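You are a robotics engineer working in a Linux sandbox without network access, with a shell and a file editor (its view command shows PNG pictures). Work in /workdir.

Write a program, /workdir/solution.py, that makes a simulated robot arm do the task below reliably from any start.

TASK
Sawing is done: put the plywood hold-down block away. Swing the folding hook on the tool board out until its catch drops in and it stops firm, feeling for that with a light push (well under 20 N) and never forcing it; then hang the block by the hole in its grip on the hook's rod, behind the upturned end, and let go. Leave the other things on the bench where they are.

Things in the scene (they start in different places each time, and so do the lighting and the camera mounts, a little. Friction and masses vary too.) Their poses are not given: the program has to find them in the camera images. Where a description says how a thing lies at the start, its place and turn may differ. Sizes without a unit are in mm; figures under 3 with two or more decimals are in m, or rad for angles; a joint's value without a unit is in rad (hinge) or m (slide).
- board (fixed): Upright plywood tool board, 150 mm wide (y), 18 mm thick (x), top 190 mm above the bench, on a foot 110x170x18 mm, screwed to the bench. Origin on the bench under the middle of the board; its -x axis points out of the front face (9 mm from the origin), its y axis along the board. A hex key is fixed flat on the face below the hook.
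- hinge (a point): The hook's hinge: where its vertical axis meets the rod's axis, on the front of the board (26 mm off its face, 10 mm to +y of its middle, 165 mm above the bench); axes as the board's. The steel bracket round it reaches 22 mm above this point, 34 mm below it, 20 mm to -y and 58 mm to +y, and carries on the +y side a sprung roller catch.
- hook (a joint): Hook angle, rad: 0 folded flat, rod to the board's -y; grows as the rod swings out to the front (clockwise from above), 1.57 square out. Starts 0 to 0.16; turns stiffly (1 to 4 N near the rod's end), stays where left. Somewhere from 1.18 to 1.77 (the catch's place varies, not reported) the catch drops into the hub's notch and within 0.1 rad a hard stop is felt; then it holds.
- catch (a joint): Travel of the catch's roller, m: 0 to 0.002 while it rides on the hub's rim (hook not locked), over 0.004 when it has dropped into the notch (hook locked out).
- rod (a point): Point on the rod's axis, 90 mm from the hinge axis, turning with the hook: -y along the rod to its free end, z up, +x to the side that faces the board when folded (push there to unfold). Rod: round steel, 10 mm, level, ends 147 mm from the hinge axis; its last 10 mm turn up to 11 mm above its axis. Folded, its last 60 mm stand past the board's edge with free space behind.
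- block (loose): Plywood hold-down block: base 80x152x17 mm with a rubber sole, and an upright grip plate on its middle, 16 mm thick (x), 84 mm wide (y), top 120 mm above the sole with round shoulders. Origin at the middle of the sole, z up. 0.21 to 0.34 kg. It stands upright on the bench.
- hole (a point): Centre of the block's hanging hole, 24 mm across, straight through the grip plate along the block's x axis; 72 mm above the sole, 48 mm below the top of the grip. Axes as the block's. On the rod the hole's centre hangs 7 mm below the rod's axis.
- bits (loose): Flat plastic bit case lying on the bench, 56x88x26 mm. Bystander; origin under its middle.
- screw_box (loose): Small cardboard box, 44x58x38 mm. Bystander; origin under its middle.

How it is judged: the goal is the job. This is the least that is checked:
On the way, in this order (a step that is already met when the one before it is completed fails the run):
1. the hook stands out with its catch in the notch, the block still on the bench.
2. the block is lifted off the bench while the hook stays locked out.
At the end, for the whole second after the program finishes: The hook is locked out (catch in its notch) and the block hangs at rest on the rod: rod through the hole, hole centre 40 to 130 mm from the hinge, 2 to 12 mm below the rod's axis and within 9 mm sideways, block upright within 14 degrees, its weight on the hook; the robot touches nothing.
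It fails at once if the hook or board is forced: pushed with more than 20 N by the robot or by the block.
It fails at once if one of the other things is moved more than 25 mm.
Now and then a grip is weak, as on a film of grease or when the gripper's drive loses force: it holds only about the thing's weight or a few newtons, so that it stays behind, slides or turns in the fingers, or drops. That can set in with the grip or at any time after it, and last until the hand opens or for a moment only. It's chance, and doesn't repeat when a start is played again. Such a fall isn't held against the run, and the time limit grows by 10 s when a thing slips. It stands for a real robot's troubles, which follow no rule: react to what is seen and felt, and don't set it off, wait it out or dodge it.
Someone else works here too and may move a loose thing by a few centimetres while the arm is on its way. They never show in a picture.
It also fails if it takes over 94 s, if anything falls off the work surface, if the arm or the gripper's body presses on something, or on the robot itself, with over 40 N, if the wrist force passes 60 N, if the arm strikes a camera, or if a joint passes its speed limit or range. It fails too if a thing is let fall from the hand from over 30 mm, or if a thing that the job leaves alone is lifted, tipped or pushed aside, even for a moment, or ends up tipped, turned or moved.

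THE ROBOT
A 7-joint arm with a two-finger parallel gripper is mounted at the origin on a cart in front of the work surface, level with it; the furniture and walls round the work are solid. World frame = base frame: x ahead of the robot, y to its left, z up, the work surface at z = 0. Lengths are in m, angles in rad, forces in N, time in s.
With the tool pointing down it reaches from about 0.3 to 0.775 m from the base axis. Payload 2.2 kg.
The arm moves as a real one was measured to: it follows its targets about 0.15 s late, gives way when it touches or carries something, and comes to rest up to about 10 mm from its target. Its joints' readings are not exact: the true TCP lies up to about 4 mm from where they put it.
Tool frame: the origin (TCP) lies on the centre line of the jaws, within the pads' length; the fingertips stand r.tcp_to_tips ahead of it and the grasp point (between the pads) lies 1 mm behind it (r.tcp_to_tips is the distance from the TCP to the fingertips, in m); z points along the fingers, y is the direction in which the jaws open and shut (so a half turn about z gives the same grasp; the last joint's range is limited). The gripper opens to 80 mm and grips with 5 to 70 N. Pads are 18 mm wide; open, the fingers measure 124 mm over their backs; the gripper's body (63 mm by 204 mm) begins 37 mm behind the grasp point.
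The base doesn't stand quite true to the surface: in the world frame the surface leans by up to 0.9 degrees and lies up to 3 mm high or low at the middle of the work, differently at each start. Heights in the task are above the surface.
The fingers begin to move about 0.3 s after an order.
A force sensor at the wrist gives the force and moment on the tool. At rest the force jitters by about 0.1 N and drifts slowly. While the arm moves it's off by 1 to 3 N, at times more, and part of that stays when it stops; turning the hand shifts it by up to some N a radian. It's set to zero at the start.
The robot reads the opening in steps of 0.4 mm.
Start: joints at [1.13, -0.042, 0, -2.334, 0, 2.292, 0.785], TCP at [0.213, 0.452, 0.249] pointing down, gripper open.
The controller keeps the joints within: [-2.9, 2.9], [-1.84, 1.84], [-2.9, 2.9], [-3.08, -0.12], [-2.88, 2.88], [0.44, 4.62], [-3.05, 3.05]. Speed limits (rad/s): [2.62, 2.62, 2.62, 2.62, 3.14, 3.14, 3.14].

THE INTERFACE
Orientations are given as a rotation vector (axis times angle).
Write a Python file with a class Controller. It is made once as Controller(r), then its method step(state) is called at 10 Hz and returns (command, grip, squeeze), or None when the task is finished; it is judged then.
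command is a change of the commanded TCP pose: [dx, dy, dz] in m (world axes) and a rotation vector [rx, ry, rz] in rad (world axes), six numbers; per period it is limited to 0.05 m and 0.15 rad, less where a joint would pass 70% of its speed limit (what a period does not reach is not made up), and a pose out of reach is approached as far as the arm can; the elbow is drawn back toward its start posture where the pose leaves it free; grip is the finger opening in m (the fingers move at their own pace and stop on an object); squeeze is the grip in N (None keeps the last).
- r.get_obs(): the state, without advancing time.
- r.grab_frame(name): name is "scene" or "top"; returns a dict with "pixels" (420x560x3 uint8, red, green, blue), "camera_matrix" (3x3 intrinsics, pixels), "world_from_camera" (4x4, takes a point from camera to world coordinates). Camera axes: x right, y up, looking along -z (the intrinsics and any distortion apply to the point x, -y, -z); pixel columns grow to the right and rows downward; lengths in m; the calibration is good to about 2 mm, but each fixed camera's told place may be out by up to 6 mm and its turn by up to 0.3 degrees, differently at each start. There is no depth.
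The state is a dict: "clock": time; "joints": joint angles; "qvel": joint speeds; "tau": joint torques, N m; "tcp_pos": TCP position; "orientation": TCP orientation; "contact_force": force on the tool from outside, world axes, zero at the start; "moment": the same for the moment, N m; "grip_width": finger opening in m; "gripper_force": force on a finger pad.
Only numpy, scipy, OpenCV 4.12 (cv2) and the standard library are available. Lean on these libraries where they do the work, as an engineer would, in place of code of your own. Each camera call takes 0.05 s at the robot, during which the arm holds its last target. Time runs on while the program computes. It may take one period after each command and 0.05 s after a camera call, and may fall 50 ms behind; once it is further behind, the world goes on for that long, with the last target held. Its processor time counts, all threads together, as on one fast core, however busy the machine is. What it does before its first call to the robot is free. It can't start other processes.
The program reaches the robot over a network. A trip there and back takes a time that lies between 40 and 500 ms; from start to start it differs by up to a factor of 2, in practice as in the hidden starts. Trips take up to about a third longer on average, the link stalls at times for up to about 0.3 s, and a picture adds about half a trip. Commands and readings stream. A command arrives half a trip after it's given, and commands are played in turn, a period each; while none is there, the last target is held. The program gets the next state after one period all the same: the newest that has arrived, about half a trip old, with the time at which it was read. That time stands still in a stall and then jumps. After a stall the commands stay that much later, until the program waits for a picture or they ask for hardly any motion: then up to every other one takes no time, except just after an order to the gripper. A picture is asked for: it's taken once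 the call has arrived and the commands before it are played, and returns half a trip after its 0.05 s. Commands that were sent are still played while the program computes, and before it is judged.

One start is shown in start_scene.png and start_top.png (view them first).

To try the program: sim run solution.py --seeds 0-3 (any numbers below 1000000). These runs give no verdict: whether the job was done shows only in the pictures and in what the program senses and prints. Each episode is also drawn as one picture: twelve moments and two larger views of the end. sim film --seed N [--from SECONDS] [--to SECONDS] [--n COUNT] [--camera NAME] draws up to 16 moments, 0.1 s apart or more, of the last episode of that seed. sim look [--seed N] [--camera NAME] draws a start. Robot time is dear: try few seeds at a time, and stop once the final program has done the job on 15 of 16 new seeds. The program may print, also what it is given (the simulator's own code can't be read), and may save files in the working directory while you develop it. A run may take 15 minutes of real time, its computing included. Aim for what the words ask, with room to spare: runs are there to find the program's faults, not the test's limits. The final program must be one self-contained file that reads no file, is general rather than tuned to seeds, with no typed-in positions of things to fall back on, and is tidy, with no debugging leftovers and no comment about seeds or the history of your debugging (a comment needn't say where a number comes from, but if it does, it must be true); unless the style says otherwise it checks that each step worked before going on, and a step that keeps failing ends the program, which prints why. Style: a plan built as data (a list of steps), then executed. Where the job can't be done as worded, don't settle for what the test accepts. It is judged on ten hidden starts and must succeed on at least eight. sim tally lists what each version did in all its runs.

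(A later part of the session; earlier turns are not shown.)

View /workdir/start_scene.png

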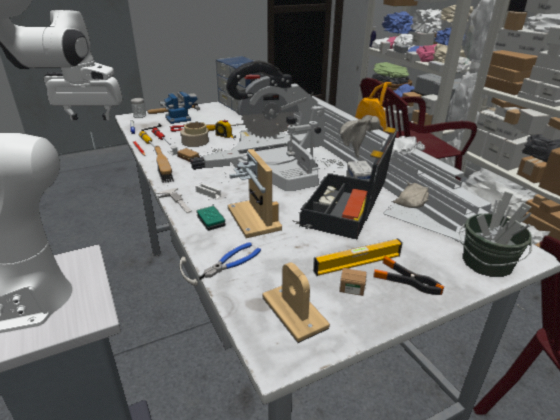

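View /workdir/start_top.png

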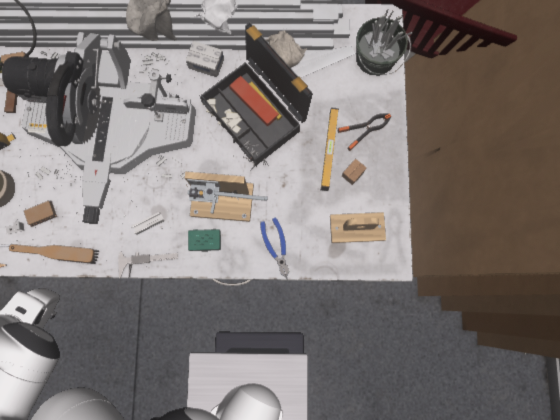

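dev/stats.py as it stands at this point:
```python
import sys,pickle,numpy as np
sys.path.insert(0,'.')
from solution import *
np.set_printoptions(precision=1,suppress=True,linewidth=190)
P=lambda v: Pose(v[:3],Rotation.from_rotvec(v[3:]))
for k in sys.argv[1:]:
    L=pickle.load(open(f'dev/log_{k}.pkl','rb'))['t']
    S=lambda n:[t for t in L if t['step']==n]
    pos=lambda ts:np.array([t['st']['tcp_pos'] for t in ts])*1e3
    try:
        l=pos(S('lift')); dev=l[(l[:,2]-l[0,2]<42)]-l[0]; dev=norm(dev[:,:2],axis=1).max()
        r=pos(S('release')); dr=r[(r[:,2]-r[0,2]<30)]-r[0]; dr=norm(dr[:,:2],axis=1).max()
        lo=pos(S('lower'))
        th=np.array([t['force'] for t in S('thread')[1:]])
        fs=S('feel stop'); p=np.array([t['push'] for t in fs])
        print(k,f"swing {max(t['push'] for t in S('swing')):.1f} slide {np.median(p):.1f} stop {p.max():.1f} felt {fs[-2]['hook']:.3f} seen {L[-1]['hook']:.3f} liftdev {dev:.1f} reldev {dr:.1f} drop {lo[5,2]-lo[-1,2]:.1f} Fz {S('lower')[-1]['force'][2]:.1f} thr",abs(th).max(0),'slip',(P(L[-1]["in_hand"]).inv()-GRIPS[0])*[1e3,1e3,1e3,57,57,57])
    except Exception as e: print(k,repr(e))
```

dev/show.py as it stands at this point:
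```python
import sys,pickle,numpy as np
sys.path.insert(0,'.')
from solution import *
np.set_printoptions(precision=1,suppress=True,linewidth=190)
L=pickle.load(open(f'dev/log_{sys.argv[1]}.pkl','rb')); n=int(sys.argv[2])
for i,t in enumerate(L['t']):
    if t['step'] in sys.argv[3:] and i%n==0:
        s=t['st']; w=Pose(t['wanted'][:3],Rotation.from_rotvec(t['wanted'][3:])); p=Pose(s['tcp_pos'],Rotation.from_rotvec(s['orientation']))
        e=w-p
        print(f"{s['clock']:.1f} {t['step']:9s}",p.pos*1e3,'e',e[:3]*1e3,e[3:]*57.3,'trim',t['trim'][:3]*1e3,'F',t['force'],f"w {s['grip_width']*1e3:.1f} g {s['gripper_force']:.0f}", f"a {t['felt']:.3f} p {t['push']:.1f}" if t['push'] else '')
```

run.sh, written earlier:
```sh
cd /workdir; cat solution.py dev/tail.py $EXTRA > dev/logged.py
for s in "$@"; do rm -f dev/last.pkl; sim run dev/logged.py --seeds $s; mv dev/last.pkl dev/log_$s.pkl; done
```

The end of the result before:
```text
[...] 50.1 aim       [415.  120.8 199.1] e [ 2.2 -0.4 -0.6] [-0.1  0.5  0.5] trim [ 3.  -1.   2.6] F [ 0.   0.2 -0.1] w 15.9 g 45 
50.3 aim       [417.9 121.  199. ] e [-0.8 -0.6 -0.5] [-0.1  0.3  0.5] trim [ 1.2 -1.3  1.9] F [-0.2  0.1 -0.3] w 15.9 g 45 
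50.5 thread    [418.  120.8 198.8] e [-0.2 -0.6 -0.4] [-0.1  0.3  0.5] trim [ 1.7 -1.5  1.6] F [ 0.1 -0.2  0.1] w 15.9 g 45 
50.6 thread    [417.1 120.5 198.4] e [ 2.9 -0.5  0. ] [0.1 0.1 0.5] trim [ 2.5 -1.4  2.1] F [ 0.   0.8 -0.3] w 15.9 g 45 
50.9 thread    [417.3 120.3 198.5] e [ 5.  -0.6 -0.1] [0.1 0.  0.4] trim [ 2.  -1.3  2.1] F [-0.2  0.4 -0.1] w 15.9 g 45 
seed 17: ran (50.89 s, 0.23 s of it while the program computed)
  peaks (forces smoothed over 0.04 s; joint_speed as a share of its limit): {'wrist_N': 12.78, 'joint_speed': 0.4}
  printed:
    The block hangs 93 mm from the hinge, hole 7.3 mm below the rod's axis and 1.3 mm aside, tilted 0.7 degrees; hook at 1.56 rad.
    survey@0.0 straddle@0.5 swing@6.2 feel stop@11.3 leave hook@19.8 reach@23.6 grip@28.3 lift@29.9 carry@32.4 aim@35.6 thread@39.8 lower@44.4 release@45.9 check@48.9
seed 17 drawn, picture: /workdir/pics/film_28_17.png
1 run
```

```bash
cd /workdir; sed -n '18,48p;395,$p' solution.py; awk 'length>100{print FILENAME": "FNR}' solution.py; python3 -m pyflakes solution.py 2>&1 | head -3; grep -n "at_height\|CAMERAS\b" solution.py | wc -l
```

```text
UP = np.array([0.0, 0.0, 1.0])

# Shapes, each in its thing's own frame.
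HINGE = np.array([-0.035, 0.010, 0.165])
ROD_RADIUS = 0.005
ROD_LENGTH = 0.147
STOP_RANGE = (1.18, 1.87)  # hook angles at which the hard stop can lie
HOLE = np.array([0.0, 0.0, 0.072])
BLOCK_TOP = 0.120
PLATE = 0.016              # thickness of the block's grip plate
SHOULDER_RADIUS = 0.022    # measured in the pictures
FOOT_OFFSET = -0.020       # measured in the pictures

# How the job is done.
TRAVEL_HEIGHT = 0.25       # of the TCP; clears the board
PUSH_RADIUS = 0.120        # from the hinge to where the pad pushes the rod
STRADDLE = 0.036           # jaw opening round the rod
STOP_FORCE = 3.5           # the stop is firm if the push grows by this with no give
PUSH_LIMIT = 10.0
PUSH_LEAD = 0.014          # most the target may lead the hand; the arm gives about 1 mm per N
GRIP_HEIGHT = 0.101        # of the TCP above the block's sole
SQUEEZE = 45.0
THREAD_RISE = 0.003        # hole centre above the rod's axis, to clear the upturned end
SIGHT_BIAS = 0.0025        # the pictures put the rod this much too low, as measured by touch
HANG_DROP = 0.007          # hole centre below the rod's axis when the block hangs
AIM_RADIUS = ROD_LENGTH + PLATE / 2 + 0.022
HANG_RADIUS = 0.095
WAY_IN = [(0.120, 0.13), (AIM_RADIUS, 0.055), (AIM_RADIUS, 0.0)]  # hole's radius and side offset


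# ---------------------------------------------------------------------------------- geometry

    left, right = (norm(colour(side * 1.5 * ROD_RADIUS) - colour(side * 0.8 * ROD_RADIUS), axis=-1)
                   for side in (1, -1))
    contrast = ((left * right) ** 0.25).mean(1) ** 2
    return angles[contrast.argmax()], contrast.max()


# ------------------------------------------------------------------------------------ motion

DONE = "done"  # in place of a step's name: the job is finished


class StepFailed(Exception):
    """A step's check failed; resume names the step to go on with, if not the plan's own."""

    def __init__(self, reason, resume=None):
        super().__init__(reason)
        self.resume = resume


def require(condition, reason, resume=None):
    if not condition:
        raise StepFailed(reason, resume)


class Arm:
    """Moves the TCP. Its motions are generators that yield one command per period.

    The arm is soft and its joints stick, so a learnt trim is added to the wanted pose."""

    LAG = 5  # periods from a command to its effect in the readings

    def __init__(self, state):
        self.state, self.fresh = state, True
        self.forces = deque([np.array(state["contact_force"])], maxlen=3)
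        self.zero = np.zeros(3)
        self.wanted = self.sent = self.pose
        self.past = deque([self.wanted], maxlen=self.LAG + 2)
        self.trim = np.zeros(6)
        self.pending = deque(maxlen=self.LAG)
        self.opening, self.holding = state["grip_width"], False

    def read(self, state):
        self.fresh = state["clock"] > self.state["clock"]
        self.state = state
        if self.fresh:
            self.forces.append(np.array(state["contact_force"]))

    @property
    def pose(self):
        return Pose(self.state["tcp_pos"], Rotation.from_rotvec(self.state["orientation"]))

    @property
    def width(self):
        return self.state["grip_width"]

    @property
    def force(self):
        return np.mean(list(self.forces)[-2:], axis=0) - self.zero

    @property
    def outward(self):
        return self.wanted.pos * [1, 1, 0] / norm(self.wanted.pos[:2])

    @property
    def still(self):
        return self.fresh and np.abs(self.state["qvel"]).max() < 0.02

    def tare(self):
        self.zero = np.mean(self.forces, axis=0)

    def tick(self, wanted, learn=False):
        """One period towards the wanted pose."""
        self.wanted = wanted
        self.past.append(wanted)
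        change = np.zeros(6)
        if learn and self.fresh:
            error = self.past[-min(self.LAG, len(self.past))] - self.pose
            travel = wanted - self.past[0]
            for part in (slice(0, 3), slice(3, 6)):
                if norm(travel[part]) > 5e-4:  # error along the way is only lag
                    way = travel[part] / norm(travel[part])
                    error[part] -= way * (way @ error[part])
            change = 0.45 * (error - 0.7 * sum(self.pending, np.zeros(6)))
            limit = np.array([0.02] * 3 + [0.06] * 3)
            change = np.clip(self.trim + change, -limit, limit) - self.trim
        self.pending.append(change)
        self.trim += change
        command = wanted.nudged(self.trim) - self.sent
        command /= max(1, norm(command[:3]) / 0.045, norm(command[3:]) / 0.14)
        self.sent = self.sent.nudged(command)
        yield command, self.opening, SQUEEZE
        if self.holding and self.width < PLATE - 0.005:
            self.holding = False
            raise StepFailed("the block has left the fingers", "withdraw")

    def wait(self, seconds):
        for _ in range(round(seconds / PERIOD)):
            yield from self.tick(self.wanted)

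    def rest(self):
        """Waits until the commands sent so far have played out."""
        yield from self.wait(0.4)
        for _ in range(10):
            if self.still:
                return
            yield from self.wait(PERIOD)

    def glide(self, goal, speed=0.25, learn=False, until=lambda: False):
        """Straight move with soft ends. Returns True if until() cut it short."""
        start, step = self.wanted, goal - self.wanted
        count = int(max(norm(step[:3]) / speed, norm(step[3:]) / 0.9) / PERIOD) + 1
        ramp = 6 if speed > 0.1 else 2
        progress = np.cumsum(np.convolve(np.ones(count), np.ones(ramp))) / (count * ramp)
        for share in progress:
            if until():
                return True
            yield from self.tick(start.nudged(share * step), learn)
        return until()

    def settle(self, tolerance, seconds, until=lambda: False):
        """Trims until the TCP is where it is wanted. Returns True if until() cut it short."""
        for i in range(round(seconds / PERIOD)):
            if until():
                return True
            error = self.wanted - self.pose
            if i > 2 and self.fresh and norm(error[:3]) < tolerance and norm(error[3:]) < 0.02:
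                break
            yield from self.tick(self.wanted, learn=i > 2)
        return False

    def feel(self, goal, speed, limit, tolerance=0.002):
        """Moves to the goal, but backs off from a resistance over limit; returns True if so."""
        way = goal.pos - self.wanted.pos
        way /= max(norm(way), 1e-9)

        def resisted():
            return -self.force @ way > limit or norm(self.force) > limit + 4

        if ((yield from self.glide(goal, speed, True, resisted))
                or tolerance and (yield from self.settle(tolerance, 1.5, resisted))):
            yield from self.tick(Pose(self.pose.pos - 0.008 * way, self.wanted.rot))
            yield from self.wait(0.3)
            yield from self.rest()
            return True
        return False

    def lower(self, goal, speed):
        """Lowers what is held towards the goal. Returns True once something takes its weight."""
        yield from self.rest()
        self.tare()
        while (yield from self.glide(goal, speed, until=lambda: self.force[2] > 1.8)):
            yield from self.rest()
            if self.force[2] > 1.5:
                return True
        return False

    def reverse_upward(self):
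        """Takes up the joints' stiction, which else swings the hand outward as it starts to rise."""
        self.trim[:3] += 0.005 * UP - 0.008 * self.outward

    def set_jaws(self, opening):
        """Orders an opening and waits until the fingers have stopped."""
        self.opening, self.holding = opening, False
        yield from self.wait(0.6)
        for _ in range(20):
            before = self.width
            yield from self.wait(PERIOD)
            blocked = self.state["gripper_force"] > 1 and abs(self.width - before) < 0.001
            if self.fresh and (abs(self.width - opening) < 0.002 or blocked and opening == 0):
                return


# --------------------------------------------------------------------------------------- job

class Job:
    """What is known of the scene, and the plan's actions. Each action checks its own result."""

    def __init__(self, robot, arm):
        self.robot, self.arm = robot, arm
        self.home = arm.pose
        self.corrections = (np.zeros(7), np.zeros(7))
        self.bench = self.board = self.block = None  # poses in the world
        self.hook = None                             # the hook's angle
        self.grip = GRIPS[0]                         # the tool in the block's frame, as planned
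        self.in_hand = None                          # the block in the tool's frame, as seen
        self.parking = None                          # where the block was first gripped

    def look(self):
        """Takes a picture with each camera and catches up with the readings."""
        views = [View(self.robot.grab_frame(name), correction)
                 for name, correction in zip(CAMERAS, self.corrections)]
        if self.board is not None:
            for view in views:
                view.erase(BOARD, self.board)
        yield from self.arm.wait(PERIOD)
        return views

    def rise(self):
        if self.arm.wanted.pos[2] < TRAVEL_HEIGHT - 0.005:
            yield from self.arm.glide(self.arm.wanted.slid_to_height(TRAVEL_HEIGHT), 0.15)

    def survey(self):
        self.board = None
        views = yield from self.look()
        flat = Pose(np.zeros(3), LEVEL)
        loose = [0.02, 0.02, 0.01, 0.02, 0.02, 0.2]
        block = search(BLOCK, standing_poses(views, flat, BLOCK_YAWS), views, sigmas=loose)
        require(block.pose is not None, "no block in the pictures")
        for view in views:
            view.erase(BLOCK, block.pose)
        board = search(BOARD, standing_poses(views, flat, BOARD_YAWS), views, sigmas=loose)
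        require(board.pose is not None, "no tool board in the pictures")
        corrections, bench, board, block = calibrate(views, board.pose, block.pose)
        require(min(board.shares.mean(), block.shares.mean()) > 0.6,
                "board and block do not match the pictures")
        self.corrections, self.bench = corrections, bench
        self.board, self.block = board.pose, block.pose
        self.hook, contrast = see_hook_angle(views[1], self.board, -0.05, 0.25)
        require(contrast > 12, "the folded rod cannot be seen")

    # The hook

    def pusher(self, angle, offset=STRADDLE / 2 - ROD_RADIUS):
        """Tool pose astride the rod; by default with the rear pad just touching it."""
        return rod_frame(self.board, angle, PUSH_RADIUS) * Pose([-offset, 0, -0.002], JAWS_ALONG_X)

    def felt_angle(self):
        """The hook's angle if the rear pad is touching the rod."""
        x, y, _ = self.board.inv()(self.arm.pose.pos) - HINGE
        return np.arctan2(-x, -y) - np.arcsin((STRADDLE / 2 - ROD_RADIUS) / np.hypot(x, y))

    def push(self):
        return self.arm.force @ rod_frame(self.board, self.felt_angle()).axis(0)

    def straddle_rod(self):
        arm, goal = self.arm, self.pusher(self.hook, 0)
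        yield from self.rise()
        arm.opening = STRADDLE
        yield from arm.glide(goal.at_height(TRAVEL_HEIGHT), 0.35)
        yield from arm.glide(goal.shifted(0.035 * UP), 0.12)
        yield from arm.settle(0.003, 1.5)
        arm.tare()
        require(not (yield from arm.feel(goal, 0.04, 5.0, 0.003)), "a finger landed on something")

    def swing_hook(self):
        """Swings briskly to well short of the earliest stop, then eases off to zero the sensor."""
        arm, end = self.arm, STOP_RANGE[0] - 0.12
        if self.hook < end:
            arm.tare()
            yield from arm.glide(self.pusher(self.hook), 0.04)
            for angle in np.arange(self.hook, end, 0.035):
                yield from arm.tick(self.pusher(angle), learn=True)
                if self.push() > PUSH_LIMIT:
                    break
            yield from arm.rest()
            self.hook = self.felt_angle()
            yield from arm.glide(self.pusher(self.hook - 0.05), 0.06)
            require(self.hook > end - 0.25, "the hook jams before it is out")
        yield from arm.rest()
        arm.tare()

    def feel_stop(self):
        """Pushes on slowly until the force builds up while the rod gives no further."""
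        arm, angle = self.arm, self.hook - 0.04
        trail = []
        firm = False
        while not firm and angle < STOP_RANGE[1] + 0.35:
            self.hook, push = self.felt_angle(), self.push()
            if push > PUSH_LIMIT:
                break
            trail.append((self.hook, push))
            growth = push - min(f for a, f in trail if a > self.hook - 0.02)
            firm = growth > STOP_FORCE and push > 6.5
            lead = (arm.pose.pos - arm.sent.pos) @ rod_frame(self.board, self.hook).axis(0)
            if arm.fresh and not firm:
                speed = np.interp(push, [4.0, 6.5], [0.12, 0.04]) if lead < PUSH_LEAD else 0.01
                angle += PERIOD * speed
            yield from arm.tick(self.pusher(angle), learn=push < 5.0)
        yield from arm.wait(0.4)
        holds = abs(self.felt_angle() - self.hook) < 0.015 and self.push() > 5.5
        self.hook = self.felt_angle()
        yield from arm.glide(self.pusher(self.hook, 0.003), 0.06)
        yield from arm.rest()
        require(holds, "no firm stop was felt")
        require(STOP_RANGE[0] - 0.08 < self.hook < STOP_RANGE[1] + 0.08,
                f"the hook stops at {self.hook:.2f} rad, where the catch cannot be")

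    def leave_hook(self):
        """Goes over the block, from where the top camera can confirm that the hook is out."""
        yield from self.rise()
        self.arm.opening = 0.07
        yield from self.arm.glide((self.block * self.grip).at_height(TRAVEL_HEIGHT), 0.3)
        views = yield from self.look()
        felt = self.hook
        self.hook, _ = see_hook_angle(views[1], self.board, -0.05, STOP_RANGE[1] + 0.1)
        require(abs(self.hook - felt) < 0.12,
                f"the rod is seen at {self.hook:.2f} rad but its stop was felt at {felt:.2f}")

    # The block

    def track_block(self):
        """Finds the standing block near where it was; returns how far its grip has moved."""
        views = yield from self.look()
        seen = refine(BLOCK, self.block, views, PLANAR_SIGMAS)
        if seen.shares.max() < 0.85:
            grid = np.linspace(-0.045, 0.045, 7)
            nearby = [self.block.shifted([x, y, 0]) for x in grid for y in grid]
            found = search(BLOCK, nearby, views)
            if found.shares.sum() > seen.shares.sum() + 0.05:
                seen = found
        require(seen.shares.max() > 0.5, "the block is not where it was", "withdraw")
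        moved = seen.pose * self.grip - self.block * self.grip
        self.block = seen.pose
        return norm(moved[:3]) + 0.05 * norm(moved[3:])

    def choose_grip(self):
        """Takes the most upright grip that keeps the hand clear of the rod and the board."""
        rod = rod_frame(self.board, self.hook)(np.linspace([0, 0, 0], [0, -ROD_LENGTH, 0.003], 30))
        obstacles = np.vstack([rod, self.board(BOARD.points)])
        clear = [grip for grip in GRIPS if hand_clearance(self.block * grip, obstacles) > 0.017]
        require(clear, "the block stands where the hand cannot get at it")
        self.grip = min(clear, key=lambda grip: (self.block * grip).axis(2)[2])

    def reach_block(self):
        arm = self.arm
        arm.opening = 0.07
        self.choose_grip()
        above = self.block * self.grip * BACK_OFF
        if norm(above.pos[:2] - arm.wanted.pos[:2]) > 0.045:
            yield from self.rise()
            yield from arm.glide(above.at_height(TRAVEL_HEIGHT), 0.3)
        elif above.pos[2] > arm.wanted.pos[2] + 0.01:
            yield from arm.glide(arm.wanted * BACK_OFF, 0.12)
        yield from arm.glide(above, 0.15)
        if (yield from self.track_block()) > 0.002:
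            yield from arm.glide(self.block * self.grip * BACK_OFF, 0.12)
        yield from arm.settle(0.004, 1.0)
        arm.tare()
        require(not (yield from arm.feel(self.block * self.grip, 0.05, 6.0)),
                "the hand landed on something")
        require((yield from self.track_block()) < 0.006, "the block was moved")

    def grip_block(self):
        arm = self.arm
        yield from arm.set_jaws(0.0)
        yield from arm.wait(0.2)
        require(abs(arm.width - PLATE) < 0.003, "the fingers did not close on the grip plate")
        arm.holding = True
        self.in_hand = self.grip.inv()
        self.parking = self.parking or self.block

    def see_held_block(self):
        """Measures where the block sits in the fingers, and checks that it still sits well."""
        yield from self.arm.rest()
        views = yield from self.look()
        expected = self.arm.pose * self.in_hand
        sigmas = [0.004, 0.003, 0.01, 0.2, 0.015, 0.015]  # it can slide down or swing on the pads
        steps = np.array([np.r_[0.008 * UP, 0, 0, 0],
                          np.r_[0.012 * expected.axis(1), 0.12 * expected.axis(0)]])
        seen = best_of(refine(BLOCK, guess, views, sigmas, self.grip.pos)
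                       for guess in (expected, climb(BLOCK, expected, views, steps)))
        require(seen.shares.max() > 0.4, "the block is not seen in the fingers", "put back")
        self.in_hand = self.arm.pose.inv() * seen.pose
        slip = self.in_hand.inv() - self.grip
        require(slip[2] < 0.012 and abs(slip[1]) < 0.015 and norm(slip[3:]) < 0.2,
                "the block has slipped in the fingers", "put back")

    def threading(self, radius, side=0.0):
        """Tool pose that holds the block square to the rod, its hole at radius from the hinge."""
        hole = (rod_frame(self.board, self.hook, radius)
                * Pose([side, 0, THREAD_RISE + SIGHT_BIAS], turn(np.pi / 2)))
        if hole.axis(0) @ (self.arm.wanted * self.in_hand).axis(0) < 0:
            hole = hole * Pose(np.zeros(3), turn(np.pi))
        return hole * Pose(-HOLE, LEVEL) * self.in_hand.inv()

    def hole_place(self):
        """Radius and side of the held block's hole, as threading() takes them."""
        x, y, _ = rod_frame(self.board, self.hook).inv()((self.arm.pose * self.in_hand)(HOLE))
        return -y, x

    def lift_block(self):
        """Lifts back along the fingers; from under the rod, it first draws the block out low."""
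        arm = self.arm
        radius, side = self.hole_place()
        path = arm.wanted
        upright = turn(self.block.yaw) * self.grip.rot
        arm.reverse_upward()
        if abs(side) < 0.065 and radius < AIM_RADIUS - 0.005:
            path = path.slid_to_height(self.board((0.033 + GRIP_HEIGHT) * UP)[2])
            yield from arm.glide(Pose(path.pos, upright), 0.05, learn=True)
            path = path.shifted((radius - AIM_RADIUS) * rod_frame(self.board, self.hook).axis(1))
            yield from arm.glide(Pose(path.pos, upright), 0.05, learn=True)
        path = path.slid_to_height(self.threading(AIM_RADIUS).pos[2])
        # The loaded arm drifts outward as it rises.
        yield from arm.glide(Pose(path.pos - 0.012 * arm.outward, upright), 0.11)
        yield from self.see_held_block()

    def carry_block(self):
        """Keeps well in from the bench's front edge, then rounds the rod's end."""
        _, side = self.hole_place()
        for radius, offset in WAY_IN:
            if abs(side) > offset:
                yield from self.arm.glide(self.threading(radius, offset * np.sign(side)), 0.22)

    def aim_hole(self):
        arm = self.arm
        if self.hole_place()[0] < ROD_LENGTH + PLATE / 2 + 0.004:
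            require(not (yield from arm.feel(self.threading(AIM_RADIUS), 0.015, 5.0, None)),
                    "the block is caught on the rod's end", "thread")
        elif norm((self.threading(AIM_RADIUS) - arm.wanted)[:3]) > 0.003:
            yield from arm.glide(self.threading(AIM_RADIUS), 0.05)
        yield from arm.settle(0.003, 1.0)
        yield from self.see_held_block()
        yield from arm.glide(self.threading(AIM_RADIUS), 0.05)
        yield from arm.glide(self.threading(ROD_LENGTH + PLATE / 2 + 0.007), 0.025, learn=True)
        yield from arm.settle(0.001, 2.5)
        require(norm((arm.wanted - arm.pose)[:3]) < 0.003, "the arm does not settle at the rod")
        arm.tare()

    def thread_block(self):
        """Slowly until the rod's upturned end is in the hole, then on to well behind that end."""
        arm = self.arm
        if not (yield from arm.feel(self.threading(ROD_LENGTH - 0.008), 0.012, 3.5, None)):
            yield from arm.feel(self.threading(HANG_RADIUS), 0.022, 4.0, 0.004)
        require(self.hole_place()[0] < ROD_LENGTH - 0.010 - PLATE / 2 - 0.004,
                "the rod does not go into the hole")

    def lower_block(self):
        lowest = self.arm.wanted.shifted(-(THREAD_RISE + HANG_DROP + 0.015) * UP)
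        require((yield from self.arm.lower(lowest, 0.009)),
                "the rod does not take the block's weight")

    def release_block(self):
        arm = self.arm
        yield from arm.set_jaws(PLATE + 0.024)
        require(arm.width > PLATE + 0.015, "the fingers did not open")
        arm.reverse_upward()
        yield from arm.glide(arm.wanted.shifted(0.09 * UP), 0.07)
        yield from arm.wait(0.8)

    def seen_hanging(self, views):
        """Whether the pictures show the block on the rod; if so, says how it hangs."""
        rod = rod_frame(self.board, self.hook)
        hanging = rod * Pose([0, -HANG_RADIUS, -HANG_DROP] - HOLE, turn(np.pi / 2))
        seen = best_of(refine(BLOCK, guess, views, [0.02, 0.01, 0.005, 0.1, 0.05, 0.2])
                       for guess in (hanging, climb(BLOCK, hanging, views, FREE_STEPS)))
        side, along, height = rod.inv()(seen.pose(HOLE)) - SIGHT_BIAS * UP
        if not (seen.shares.max() > 0.5 and abs(side) < 0.009 and 0.04 < -along < 0.13
                and abs(height + HANG_DROP) < 0.006 and seen.pose.tilt < 0.24):
            return False
        print(f"The block hangs {-along * 1000:.0f} mm from the hinge, hole {-height * 1000:.1f} mm"
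              f" below the rod's axis and {side * 1000:.1f} mm aside, tilted"
              f" {np.degrees(seen.pose.tilt):.1f} degrees; hook at {self.hook:.2f} rad.")
        return True

    def check_hanging(self):
        require(self.seen_hanging((yield from self.look())), "the block does not hang on the rod")

    # Recovery

    def put_back(self):
        """Stands a badly held block back where it came from."""
        arm = self.arm
        goal = self.parking * self.in_hand.inv()
        for radius, offset in WAY_IN[-2::-1]:
            if self.hole_place()[1] < offset:
                yield from arm.glide(self.threading(radius, offset), 0.22)
        yield from arm.glide(goal.at_height(arm.wanted.pos[2]), 0.22)
        yield from arm.settle(0.004, 1.0)
        yield from arm.glide(goal.shifted(0.02 * UP), 0.08, learn=True)
        require((yield from arm.lower(goal.shifted(-0.025 * UP), 0.02)),
                "the bench was not felt under the block")
        yield from arm.set_jaws(0.07)
        self.block = self.parking

    def withdraw(self):
        """Opens the hand and clears the cameras' view of the bench."""
        yield from self.arm.set_jaws(max(self.arm.width, PLATE + 0.024))
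        yield from self.rise()

    def find_block(self):
        """Looks for a lost block: on the rod, where it stood, then anywhere on the bench."""
        views = yield from self.look()
        if self.seen_hanging(views):
            return DONE
        seen = search(BLOCK, [self.block], views)
        if seen.shares.max() < 0.8 or norm(seen.pose.pos - self.block.pos) > 0.03:
            yield from self.arm.glide(self.home, 0.35)
            views = yield from self.look()
            if self.seen_hanging(views):
                return DONE
            trials = standing_poses(views, self.bench, BLOCK_YAWS)
            seen = best_of([search(BLOCK, trials, views),
                            search(BLOCK, trials, views, FREE_STEPS, FREE_SIGMAS)])
            require(seen.shares.mean() > 0.5 and seen.pose.tilt < 0.6,
                    "the block is not seen standing on the bench")
            self.hook, _ = see_hook_angle(views[1], self.board, self.hook - 0.12, self.hook + 0.12)
        half_turns = abs(seen.pose.yaw) > np.pi / 2
        self.block = seen.pose * Pose(np.zeros(3), turn(np.pi * half_turns))
        return None


# A step runs its action and goes on to `then`, unless the action names another step.
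# If one of its checks fails it goes to `retry` instead.
Step = namedtuple("Step", "name action then retry")
MAX_FAILURES = 3  # of any one step

PLAN = [
    Step("survey", Job.survey, "straddle", "survey"),
    Step("straddle", Job.straddle_rod, "swing", "straddle"),
    Step("swing", Job.swing_hook, "feel stop", "swing"),
    Step("feel stop", Job.feel_stop, "leave hook", "swing"),
    Step("leave hook", Job.leave_hook, "reach", "straddle"),
    Step("reach", Job.reach_block, "grip", "reach"),
    Step("grip", Job.grip_block, "lift", "withdraw"),
    Step("lift", Job.lift_block, "carry", "put back"),
    Step("carry", Job.carry_block, "aim", "put back"),
    Step("aim", Job.aim_hole, "thread", "aim"),
    Step("thread", Job.thread_block, "lower", "aim"),
    Step("lower", Job.lower_block, "release", "lower"),
    Step("release", Job.release_block, "check", "release"),
    Step("check", Job.check_hanging, DONE, "find block"),
    # Reached only after a failure.
    Step("put back", Job.put_back, "reach", "put back"),
    Step("withdraw", Job.withdraw, "find block", "withdraw"),
    Step("find block", Job.find_block, "reach", "find block"),
]


def execute(plan, job):
    steps = {step.name: step for step in plan}
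    failures = dict.fromkeys(steps, 0)
    name = plan[0].name
    while name != DONE:
        step = steps[name]
        try:
            name = (yield from step.action(job)) or step.then
        except StepFailed as failure:
            failures[step.name] += 1
            print(f"{job.arm.state['clock']:.1f} s, step '{step.name}': {failure}")
            if failures[step.name] >= MAX_FAILURES:
                print(f"Giving up: step '{step.name}' keeps failing.")
                return
            name = failure.resume or step.retry


class Controller:
    def __init__(self, r):
        self.robot = r
        self.job = self.commands = None

    def step(self, state):
        if self.job is None:
            self.job = Job(self.robot, Arm(state))
            self.commands = execute(PLAN, self.job)
        else:
            self.job.arm.read(state)
        return next(self.commands, None)
solution.py: 553
7
```

```bash
cd /workdir; python3 - <<'E'
s=open('solution.py').read()
def rep(a,b,n=1):
    global s
    assert s.count(a)==n,(s.count(a),a)
    s=s.replace(a,b)
rep("STRADDLE = 0.036 ","STRADDLE = 0.044 ")
rep("SQUEEZE = 45.0\n","WIDE_OPEN = 0.078\nSQUEEZE = 45.0\n")
rep("opening = 0.07\n","opening = WIDE_OPEN\n",2)
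rep("set_jaws(0.07)","set_jaws(WIDE_OPEN)")
rep("arm.feel(goal, 0.04, 5.0, 0.003)","arm.feel(goal, 0.03, 5.0, 0.003)")
rep("self.block * self.grip, 0.05, 6.0","self.block * self.grip, 0.04, 6.0")
rep("Takes up the joints' stiction, which else swings the hand outward as it starts to rise.","Takes up the joints' stiction, which swings the hand outward as it starts to rise.")
rep("""Moves to the goal, but backs off from a resistance over limit; returns True if so.\"\"\"
""","""Moves to the goal, but backs off from a resistance over limit; returns True if so.

        With no tolerance it does not wait to settle at the goal.\"\"\"
""")
rep("""    def survey(self):
""","""    def survey(self):
        \"\"\"Finds board, block and rod, and makes the two cameras agree on them.\"\"\"
""")
rep("""    def aim_hole(self):
""","""    def aim_hole(self):
        \"\"\"Looks at the block just before the rod's end, and lines its hole up with the rod.\"\"\"
""")
rep("""    def reach_block(self):
""","""    def reach_block(self):
        \"\"\"Puts the open fingers round the grip plate, looking before and after the last move.\"\"\"
""")
open('solution.py','w').write(s)
E
awk 'length>100' solution.py; sim run solution.py --seeds 100-103 | grep -v drawn; sim run solution.py --seeds 104-107 | grep -v drawn
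```

```text
seed 100: ran (53.17 s, 0.28 s of it while the program computed)
  peaks (forces smoothed over 0.04 s; joint_speed as a share of its limit): {'wrist_N': 10.04, 'joint_speed': 0.4}
  printed:
    The block hangs 98 mm from the hinge, hole 8.7 mm below the rod's axis and -0.8 mm aside, tilted 1.0 degrees; hook at 1.44 rad.
seed 101: ran (51.68 s, 0.29 s of it while the program computed)
  peaks (forces smoothed over 0.04 s; joint_speed as a share of its limit): {'wrist_N': 14.71, 'joint_speed': 0.45}
  printed:
    The block hangs 95 mm from the hinge, hole 7.7 mm below the rod's axis and 1.1 mm aside, tilted 0.8 degrees; hook at 1.30 rad.
seed 102: ran (55.36 s, 0.28 s of it while the program computed)
  peaks (forces smoothed over 0.04 s; joint_speed as a share of its limit): {'wrist_N': 10.05, 'joint_speed': 0.39}; upsets: ['block was moved 26 mm at 23.6 s']
  printed:
    The block hangs 97 mm from the hinge, hole 7.9 mm below the rod's axis and 0.1 mm aside, tilted 0.6 degrees; hook at 1.57 rad.
seed 103: ran (54.43 s, 0.3 s of it while the program computed)
  peaks (forces smoothed over 0.04 s; joint_speed as a share of its limit): {'wrist_N': 10.82, 'joint_speed': 0.46}; upsets: ['block was moved 18 mm at 24.0 s']
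  printed:
    The block hangs 96 mm from the hinge, hole 8.0 mm below the rod's axis and -0.5 mm aside, tilted 0.6 degrees; hook at 1.69 rad.
4 run
seed 104: ran (52.22 s, 0.21 s of it while the program computed)
  peaks (forces smoothed over 0.04 s; joint_speed as a share of its limit): {'wrist_N': 10.53, 'joint_speed': 0.41}
  printed:
    The block hangs 96 mm from the hinge, hole 8.1 mm below the rod's axis and 0.5 mm aside, tilted 1.0 degrees; hook at 1.37 rad.
seed 105: ran (54.56 s, 0.24 s of it while the program computed)
  peaks (forces smoothed over 0.04 s; joint_speed as a share of its limit): {'wrist_N': 11.15, 'joint_speed': 0.4}; upsets: ['block was moved 29 mm at 24.9 s']
  printed:
    The block hangs 95 mm from the hinge, hole 7.3 mm below the rod's axis and 0.9 mm aside, tilted 0.9 degrees; hook at 1.66 rad.
seed 106: ran (66.83 s, 0.22 s of it while the program computed)
  peaks (forces smoothed over 0.04 s; joint_speed as a share of its limit): {'wrist_N': 12.22, 'joint_speed': 0.39}
  printed:
    33.5 s, step 'lift': the block has left the fingers
    The block hangs 97 mm from the hinge, hole 7.4 mm below the rod's axis and -0.5 mm aside, tilted 0.2 degrees; hook at 1.68 rad.
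seed 107: ran (52.85 s, 0.23 s of it while the program computed)
  peaks (forces smoothed over 0.04 s; joint_speed as a share of its limit): {'wrist_N': 12.37, 'joint_speed': 0.48}
  printed:
    The block hangs 98 mm from the hinge, hole 8.1 mm below the rod's axis and 0.6 mm aside, tilted 0.6 degrees; hook at 1.31 rad.
4 run
```

```bash
cd /workdir; bash dev/run.sh 101; python3 dev/stats.py 101; python3 dev/show.py 101 1 'feel stop' | tail -24; ls -t pics | grep _106; sim film --seed 106 --from 31 --to 36 --n 12
```

```text
seed 101: ran (51.71 s, 0.17 s of it while the program computed)
  peaks (forces smoothed over 0.04 s; joint_speed as a share of its limit): {'wrist_N': 14.78, 'joint_speed': 0.45}
  printed:
    The block hangs 95 mm from the hinge, hole 7.7 mm below the rod's axis and 1.0 mm aside, tilted 0.6 degrees; hook at 1.30 rad.
    survey@0.0 straddle@0.6 swing@6.7 feel stop@12.2 leave hook@18.3 reach@21.6 grip@27.5 lift@28.9 carry@31.4 aim@34.6 thread@39.4 lower@44.0 release@46.7 check@49.7
seed 101 drawn, picture: /workdir/pics/film_37_101.png
1 run
101 swing 3.9 slide 2.3 stop 12.2 felt 1.265 seen 1.298 liftdev 2.0 reldev 2.3 drop 10.2 Fz 4.6 thr [0.4 0.9 0.3] slip [ 0.9  1.3  0.4 -0.3 -0.3 -0.1]
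15.9 feel stop [480.4  -0.3 159.7] e [-0.9 17.4  0.8] [-0.1 -0.3 -4.5] trim [-1.7 -7.5  4.9] F [ 1.5 -1.6 -0.9] w 43.8 g 1 a 1.233 p 2.0
16.0 feel stop [479.9   0.7 160. ] e [-0.5 17.9  0.5] [-0.1 -0.3 -4.7] trim [-1.4 -7.4  4.8] F [ 1.3 -1.7 -1.4] w 43.8 g 1 a 1.242 p 2.0
16.1 feel stop [479.3   2.5 160.6] e [-0.1 17.5 -0.1] [-0.1 -0.2 -4.5] trim [-1.1 -7.4  4.7] F [ 1.5 -1.4 -1.4] w 43.8 g 1 a 1.258 p 1.9
16.2 feel stop [479.3   3.1 160.7] e [-0.2 18.3 -0.2] [-0.1 -0.1 -4.5] trim [-0.9 -7.4  4.6] F [ 1.9 -2.1 -1.7] w 43.8 g 2 a 1.262 p 2.6
16.3 feel stop [479.6   3.2 160.7] e [-0.5 19.7 -0.3] [ 0.   0.  -4.5] trim [-0.8 -7.4  4.7] F [ 2.5 -3.2 -2.8] w 44.2 g 2 a 1.262 p 3.9
16.4 feel stop [479.8   3.4 160.7] e [-0.8 20.5 -0.3] [ 0.1  0.1 -4.2] trim [-0.8 -7.4  4.7] F [ 3.  -4.5 -3.6] w 44.2 g 3 a 1.263 p 5.2
16.5 feel stop [480.    3.6 160.8] e [-1.  20.3 -0.4] [ 0.2  0.2 -3.5] trim [-0.8 -7.4  4.7] F [ 3.6 -5.8 -4.2] w 44.2 g 3 a 1.263 p 6.6
16.6 feel stop [480.2   3.7 160.8] e [-1.2 20.2 -0.4] [ 0.3  0.3 -2.8] trim [-0.8 -7.4  4.7] F [ 4.3 -6.8 -5. ] w 44.2 g 4 a 1.264 p 7.8
16.7 feel stop [480.4   3.9 160.8] e [-1.4 20.  -0.4] [ 0.3  0.4 -2.2] trim [-0.8 -7.4  4.7] F [ 5.  -8.  -6.1] w 44.2 g 4 a 1.264 p 9.2
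16.8 feel stop [480.6   4.  160.9] e [-1.6 19.9 -0.5] [ 0.4  0.4 -1.4] trim [-0.8 -7.4  4.7] F [ 5.8 -9.  -6.9] w 44.2 g 5 a 1.265 p 10.4
16.9 feel stop [480.8   4.1 160.9] e [-1.8 19.8 -0.5] [ 0.4  0.5 -0.9] trim [-0.8 -7.4  4.7] F [  6.6 -10.   -7.7] w 44.2 g 6 a 1.266 p 11.6
17.0 feel stop [480.9   4.1 161. ] e [-1.3 17.  -0.5] [0.4 0.6 0.2] trim [-0.8 -7.4  4.7] F [  6.9 -10.4  -8.3] w 44.2 g 6 a 1.265 p 12.0
17.1 feel stop [481.    4.1 161. ] e [-0.2 11.6 -0.5] [0.4 0.6 2. ] trim [-0.8 -7.4  4.7] F [  7.  -10.5  -8.5] w 44.2 g 6 a 1.265 p 12.2
17.2 feel stop [481.    4.1 161. ] e [ 1.   6.1 -0.4] [0.4 0.6 3.7] trim [-0.8 -7.4  4.7] F [  7.2 -10.4  -8.5] w 44.2 g 6 a 1.265 p 12.2
17.3 feel stop [481.    4.1 161. ] e [ 2.2  0.7 -0.4] [0.4 0.7 5.2] trim [-0.8 -7.4  4.7] F [  7.2 -10.3  -8.5] w 44.2 g 6 a 1.265 p 12.1
17.4 feel stop [481.    3.9 161. ] e [ 3.4 -4.6 -0.3] [0.4 0.7 6.6] trim [-0.8 -7.4  4.7] F [ 5.7 -8.8 -7.7] w 44.2 g 4 a 1.263 p 10.1
17.5 feel stop [481.    3.4 160.9] e [ 4.6 -9.5 -0.3] [0.4 0.7 7.5] trim [-0.8 -7.4  4.7] F [ 3.  -5.5 -5.3] w 44.2 g 2 a 1.260 p 6.2
17.6 feel stop [481.    2.8 160.9] e [  5.2 -11.6  -0.3] [0.4 0.7 7.2] trim [-0.8 -7.4  4.7] F [ 1.2 -2.  -2. ] w 43.8 g 0 a 1.254 p 2.3
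17.7 feel stop [481.2   1.1 161.1] e [ 5.1 -9.9 -0.4] [0.4 0.7 5.7] trim [-0.8 -7.4  4.7] F [ 0.6  0.3 -0.4] w 43.8 g 0 a 1.241 p -0.1
17.8 feel stop [482.   -4.8 161.7] e [ 4.3 -4.  -1. ] [0.5 0.7 3.9] trim [-0.8 -7.4  4.7] F [ 1.4  0.7 -0.3] w 43.8 g 0 a 1.193 p -0.1
17.9 feel stop [482.6  -9.1 162.3] e [ 3.6  0.3 -1.6] [0.5 0.8 3. ] trim [-0.8 -7.4  4.7] F [ 1.6  0.2 -0.3] w 43.8 g 0 a 1.160 p 0.5
18.0 feel stop [483.3 -14.1 162.9] e [ 3.   5.3 -2.2] [0.6 0.9 1.8] trim [-0.8 -7.4  4.7] F [ 0.9 -0.9 -0.3] w 43.8 g 0 a 1.120 p 1.2
18.1 feel stop [483.4 -14.5 163. ] e [ 2.9  5.7 -2.3] [0.6 0.9 1.4] trim [-0.8 -7.4  4.7] F [ 0.7 -0.6 -0.1] w 43.8 g 0 a 1.117 p 0.9
18.2 feel stop [483.4 -14.5 163. ] e [ 2.9  5.7 -2.3] [0.6 0.9 1.2] trim [-0.8 -7.4  4.7] F [ 0.4 -0.1 -0.3] w 43.8 g 0 a 1.117 p 0.3
film_36_106.png
picture: /workdir/pics/part_1_106.png
```

View /workdir/pics/part_1_106.png

```bash
cd /workdir; python3 - <<'E'
s=open('solution.py').read()
def rep(a,b,n=1):
    global s
    assert s.count(a)==n,(s.count(a),a)
    s=s.replace(a,b)
rep("Pose([-offset, 0, -0.002], JAWS_ALONG_X)","Pose([-offset, 0, 0.001], JAWS_ALONG_X)")
rep("""STOP_FORCE = 3.5           # the stop is firm if the push grows by this with no give
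PUSH_LIMIT = 10.0
PUSH_LEAD = 0.014 ""","""STOP_FORCE = 6.0           # the stop is firm if the rod bears this with no give
PUSH_LIMIT = 10.0
PUSH_LEAD = 0.012 """)
i=s.index("        trail = []\n"); j=s.index("        self.hook = self.felt_angle()\n        yield from arm.glide(self.pusher(self.hook, 0.003)")
s=s[:i]+'''        trail, firm = [], False
        while not firm and angle < STOP_RANGE[1] + 0.35 and self.push() < PUSH_LIMIT:
            self.hook, push = self.felt_angle(), self.push()
            trail.append((self.hook, push))
            growth = push - min(f for a, f in trail if a > self.hook - 0.02)
            if growth > 2.5 and push > STOP_FORCE - 1.5:
                yield from arm.wait(0.5)  # commands still under way add to the push
                firm = abs(self.felt_angle() - self.hook) < 0.012 and self.push() > STOP_FORCE
            lead = (arm.pose.pos - arm.sent.pos) @ rod_frame(self.board, self.hook).axis(0)
            if arm.fresh and not firm:
                speed = np.interp(push, [3.0, 5.0], [0.11, 0.06]) if lead < PUSH_LEAD else 0.02
                angle += PERIOD * speed
            yield from arm.tick(self.pusher(angle), learn=push < 4.0)
'''+s[j:]
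rep('require(holds, "no firm','require(firm, "no firm')
open('solution.py','w').write(s)
E
bash dev/run.sh 101 10| grep -v drawn; python3 dev/stats.py 101 10; python3 dev/show.py 101 2 'feel stop' | tail -14
```

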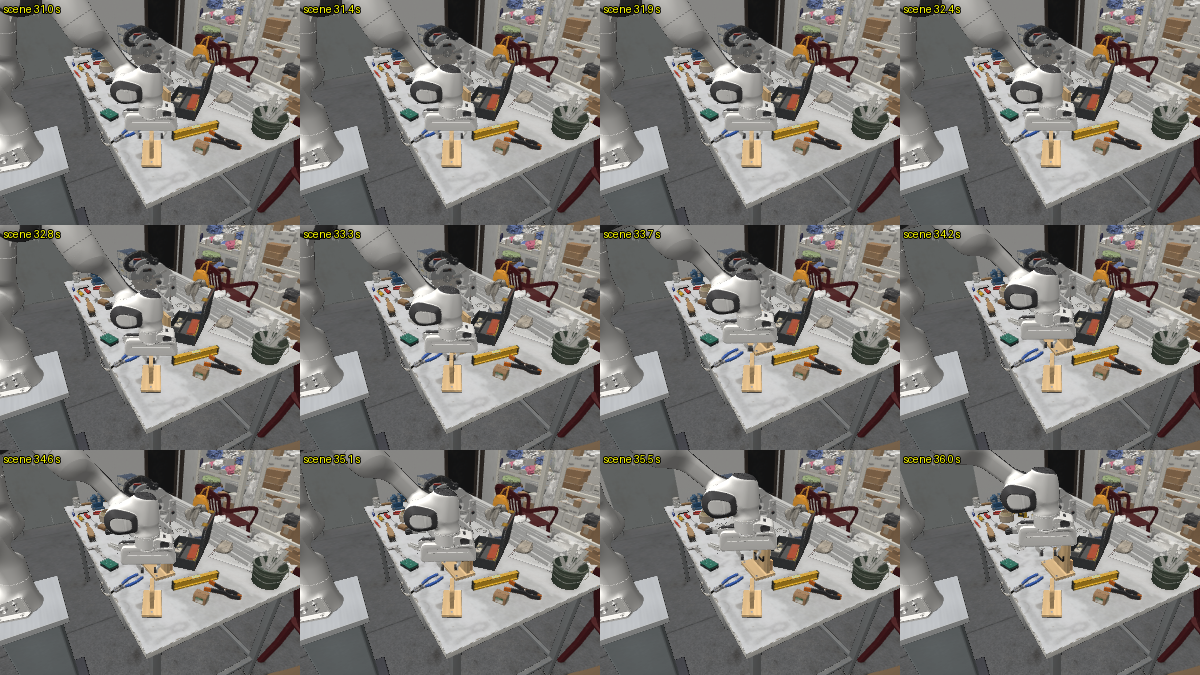

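```text
seed 101: ran (52.14 s, 0.25 s of it while the program computed)
  peaks (forces smoothed over 0.04 s; joint_speed as a share of its limit): {'wrist_N': 12.25, 'joint_speed': 0.45}
  printed:
    The block hangs 96 mm from the hinge, hole 7.7 mm below the rod's axis and 1.2 mm aside, tilted 0.9 degrees; hook at 1.30 rad.
    survey@0.0 straddle@0.6 swing@6.8 feel stop@12.3 leave hook@18.7 reach@22.0 grip@27.9 lift@29.5 carry@31.9 aim@35.1 thread@39.9 lower@44.5 release@47.1 check@50.1
1 run
seed 10: ran (54.43 s, 0.18 s of it while the program computed)
  peaks (forces smoothed over 0.04 s; joint_speed as a share of its limit): {'wrist_N': 10.84, 'joint_speed': 0.44}
  printed:
    The block hangs 95 mm from the hinge, hole 6.5 mm below the rod's axis and 0.3 mm aside, tilted 0.9 degrees; hook at 1.59 rad.
    survey@0.0 straddle@0.5 swing@6.3 feel stop@11.5 leave hook@20.8 reach@24.6 grip@29.9 lift@31.3 carry@34.0 aim@37.5 thread@42.4 lower@46.9 release@49.4 check@52.4
1 run
101 swing 4.1 slide 2.2 stop 10.6 felt 1.264 seen 1.298 liftdev 2.4 reldev 2.3 drop 10.3 Fz 4.0 thr [0.6 0.7 0.8] slip [ 1.   1.3  0.3 -0.2 -0.6 -0.3]
10 swing 3.2 slide 2.4 stop 7.8 felt 1.563 seen 1.586 liftdev 2.2 reldev 2.0 drop 9.3 Fz 4.6 thr [0.5 0.7 0.6] slip [-1.9  1.8 -1.   0.1 -0.5 -0.3]
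15.9 feel stop [484.1  -6.3 160. ] e [-3.8 17.3  3.5] [-0.1 -0.7 -4.4] trim [-2.5 -7.7  4.9] F [ 1.8 -1.6 -1.1] w 43.8 g 1 a 1.175 p 2.2
16.1 feel stop [482.4  -4.  161.4] e [-2.5 17.6  2.1] [-0.1 -0.5 -4.4] trim [-2.1 -7.6  5.4] F [ 1.8 -1.7 -1.6] w 43.8 g 1 a 1.198 p 2.2
16.3 feel stop [480.9  -1.2 162.8] e [-1.3 17.5  0.7] [-0.1 -0.3 -4.3] trim [-1.5 -7.5  5.3] F [ 1.7 -1.1 -1. ] w 43.8 g 1 a 1.224 p 1.6
16.5 feel stop [479.7   1.8 164. ] e [-0.4 17.1 -0.5] [-0.1 -0.2 -4.2] trim [-0.9 -7.5  4.8] F [ 0.6 -0.7 -0.9] w 43.8 g 1 a 1.251 p 0.9
16.7 feel stop [479.6   3.2 164.4] e [-0.5 18.2 -0.9] [-0.1  0.  -4.2] trim [-0.6 -7.4  4.5] F [ 1.7 -3.1 -2. ] w 43.8 g 2 a 1.262 p 3.5
16.9 feel stop [480.1   3.5 164.4] e [-1.  18.9 -1. ] [ 0.   0.2 -3.3] trim [-0.6 -7.4  4.5] F [ 2.7 -4.4 -3.4] w 44.2 g 3 a 1.262 p 5.1
17.1 feel stop [480.4   3.8 164.5] e [-1.3 18.7 -1. ] [ 0.2  0.4 -2. ] trim [-0.6 -7.4  4.5] F [ 3.2 -6.4 -3.8] w 44.2 g 4 a 1.264 p 7.1
17.3 feel stop [480.7   4.  164.5] e [-1.7 18.4 -1.1] [ 0.3  0.5 -0.9] trim [-0.6 -7.4  4.5] F [ 5.  -8.3 -5.6] w 44.2 g 5 a 1.265 p 9.5
17.5 feel stop [480.9   4.1 164.5] e [-1.3 15.8 -1.1] [0.3 0.6 0.4] trim [-0.6 -7.4  4.5] F [ 5.6 -9.2 -6.4] w 44.2 g 5 a 1.264 p 10.5
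17.7 feel stop [481.    4.1 164.5] e [ 1.1  5.3 -1. ] [0.3 0.6 3.4] trim [-0.6 -7.4  4.5] F [ 5.7 -9.2 -6.5] w 44.2 g 5 a 1.264 p 10.5
17.9 feel stop [481.    4.  164.6] e [ 3.5 -5.  -0.9] [0.3 0.7 6.3] trim [-0.6 -7.4  4.5] F [ 5.3 -8.3 -6.4] w 44.2 g 4 a 1.264 p 9.6
18.1 feel stop [481.    2.7 164.6] e [  5.3 -11.7  -0.9] [0.3 0.7 6.7] trim [-0.6 -7.4  4.5] F [ 1.3 -2.  -1.8] w 43.8 g 0 a 1.254 p 2.3
18.3 feel stop [481.6  -4.3 165. ] e [ 4.7 -4.6 -1.3] [0.4 0.7 4. ] trim [-0.6 -7.4  4.5] F [ 0.2  0.5 -0.1] w 43.8 g 0 a 1.198 p -0.4
18.5 feel stop [483.  -14.1 166.3] e [ 3.3  5.2 -2.6] [0.5 0.9 1.8] trim [-0.6 -7.4  4.5] F [ 0.7 -0.7  0.4] w 43.8 g 0 a 1.122 p 1.0
```

```bash
cd /workdir; for r in 200-203 204-207; do sim run solution.py --seeds $r | grep -v 'drawn\|printed'; done
```

```text
seed 200: ran (55.05 s, 0.17 s of it while the program computed)
  peaks (forces smoothed over 0.04 s; joint_speed as a share of its limit): {'wrist_N': 8.41, 'joint_speed': 0.46}
    The block hangs 98 mm from the hinge, hole 8.1 mm below the rod's axis and 0.1 mm aside, tilted 0.4 degrees; hook at 1.47 rad.
seed 201: ran (54.05 s, 0.19 s of it while the program computed)
  peaks (forces smoothed over 0.04 s; joint_speed as a share of its limit): {'wrist_N': 11.29, 'joint_speed': 0.34}
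    The block hangs 95 mm from the hinge, hole 7.2 mm below the rod's axis and 0.8 mm aside, tilted 0.3 degrees; hook at 1.50 rad.
seed 202: ran (54.56 s, 0.23 s of it while the program computed)
  peaks (forces smoothed over 0.04 s; joint_speed as a share of its limit): {'wrist_N': 8.88, 'joint_speed': 0.41}
    The block hangs 97 mm from the hinge, hole 7.9 mm below the rod's axis and 1.3 mm aside, tilted 0.3 degrees; hook at 1.53 rad.
seed 203: ran (55.03 s, 0.22 s of it while the program computed)
  peaks (forces smoothed over 0.04 s; joint_speed as a share of its limit): {'wrist_N': 13.43, 'joint_speed': 0.36}; upsets: ['block was moved 23 mm at 24.1 s']
    The block hangs 100 mm from the hinge, hole 7.1 mm below the rod's axis and 1.0 mm aside, tilted 0.4 degrees; hook at 1.33 rad.
4 run
seed 204: ran (55.94 s, 0.22 s of it while the program computed)
  peaks (forces smoothed over 0.04 s; joint_speed as a share of its limit): {'wrist_N': 8.63, 'joint_speed': 0.41}
    The block hangs 98 mm from the hinge, hole 8.1 mm below the rod's axis and 0.1 mm aside, tilted 0.8 degrees; hook at 1.65 rad.
seed 205: ran (52.29 s, 0.18 s of it while the program computed)
  peaks (forces smoothed over 0.04 s; joint_speed as a share of its limit): {'wrist_N': 11.72, 'joint_speed': 0.37}; upsets: ['block was moved 21 mm at 22.8 s']
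    The block hangs 96 mm from the hinge, hole 7.5 mm below the rod's axis and 0.7 mm aside, tilted 0.0 degrees; hook at 1.26 rad.
seed 206: ran (52.71 s, 0.19 s of it while the program computed)
  peaks (forces smoothed over 0.04 s; joint_speed as a share of its limit): {'wrist_N': 10.57, 'joint_speed': 0.42}; upsets: ['block was moved 22 mm at 23.4 s']
    The block hangs 97 mm from the hinge, hole 7.6 mm below the rod's axis and 1.0 mm aside, tilted 0.5 degrees; hook at 1.39 rad.
seed 207: ran (54.93 s, 0.23 s of it while the program computed)
  peaks (forces smoothed over 0.04 s; joint_speed as a share of its limit): {'wrist_N': 10.17, 'joint_speed': 0.42}; upsets: ['block was moved 16 mm at 23.6 s']
    The block hangs 94 mm from the hinge, hole 7.3 mm below the rod's axis and 1.7 mm aside, tilted 1.2 degrees; hook at 1.52 rad.
4 run
```

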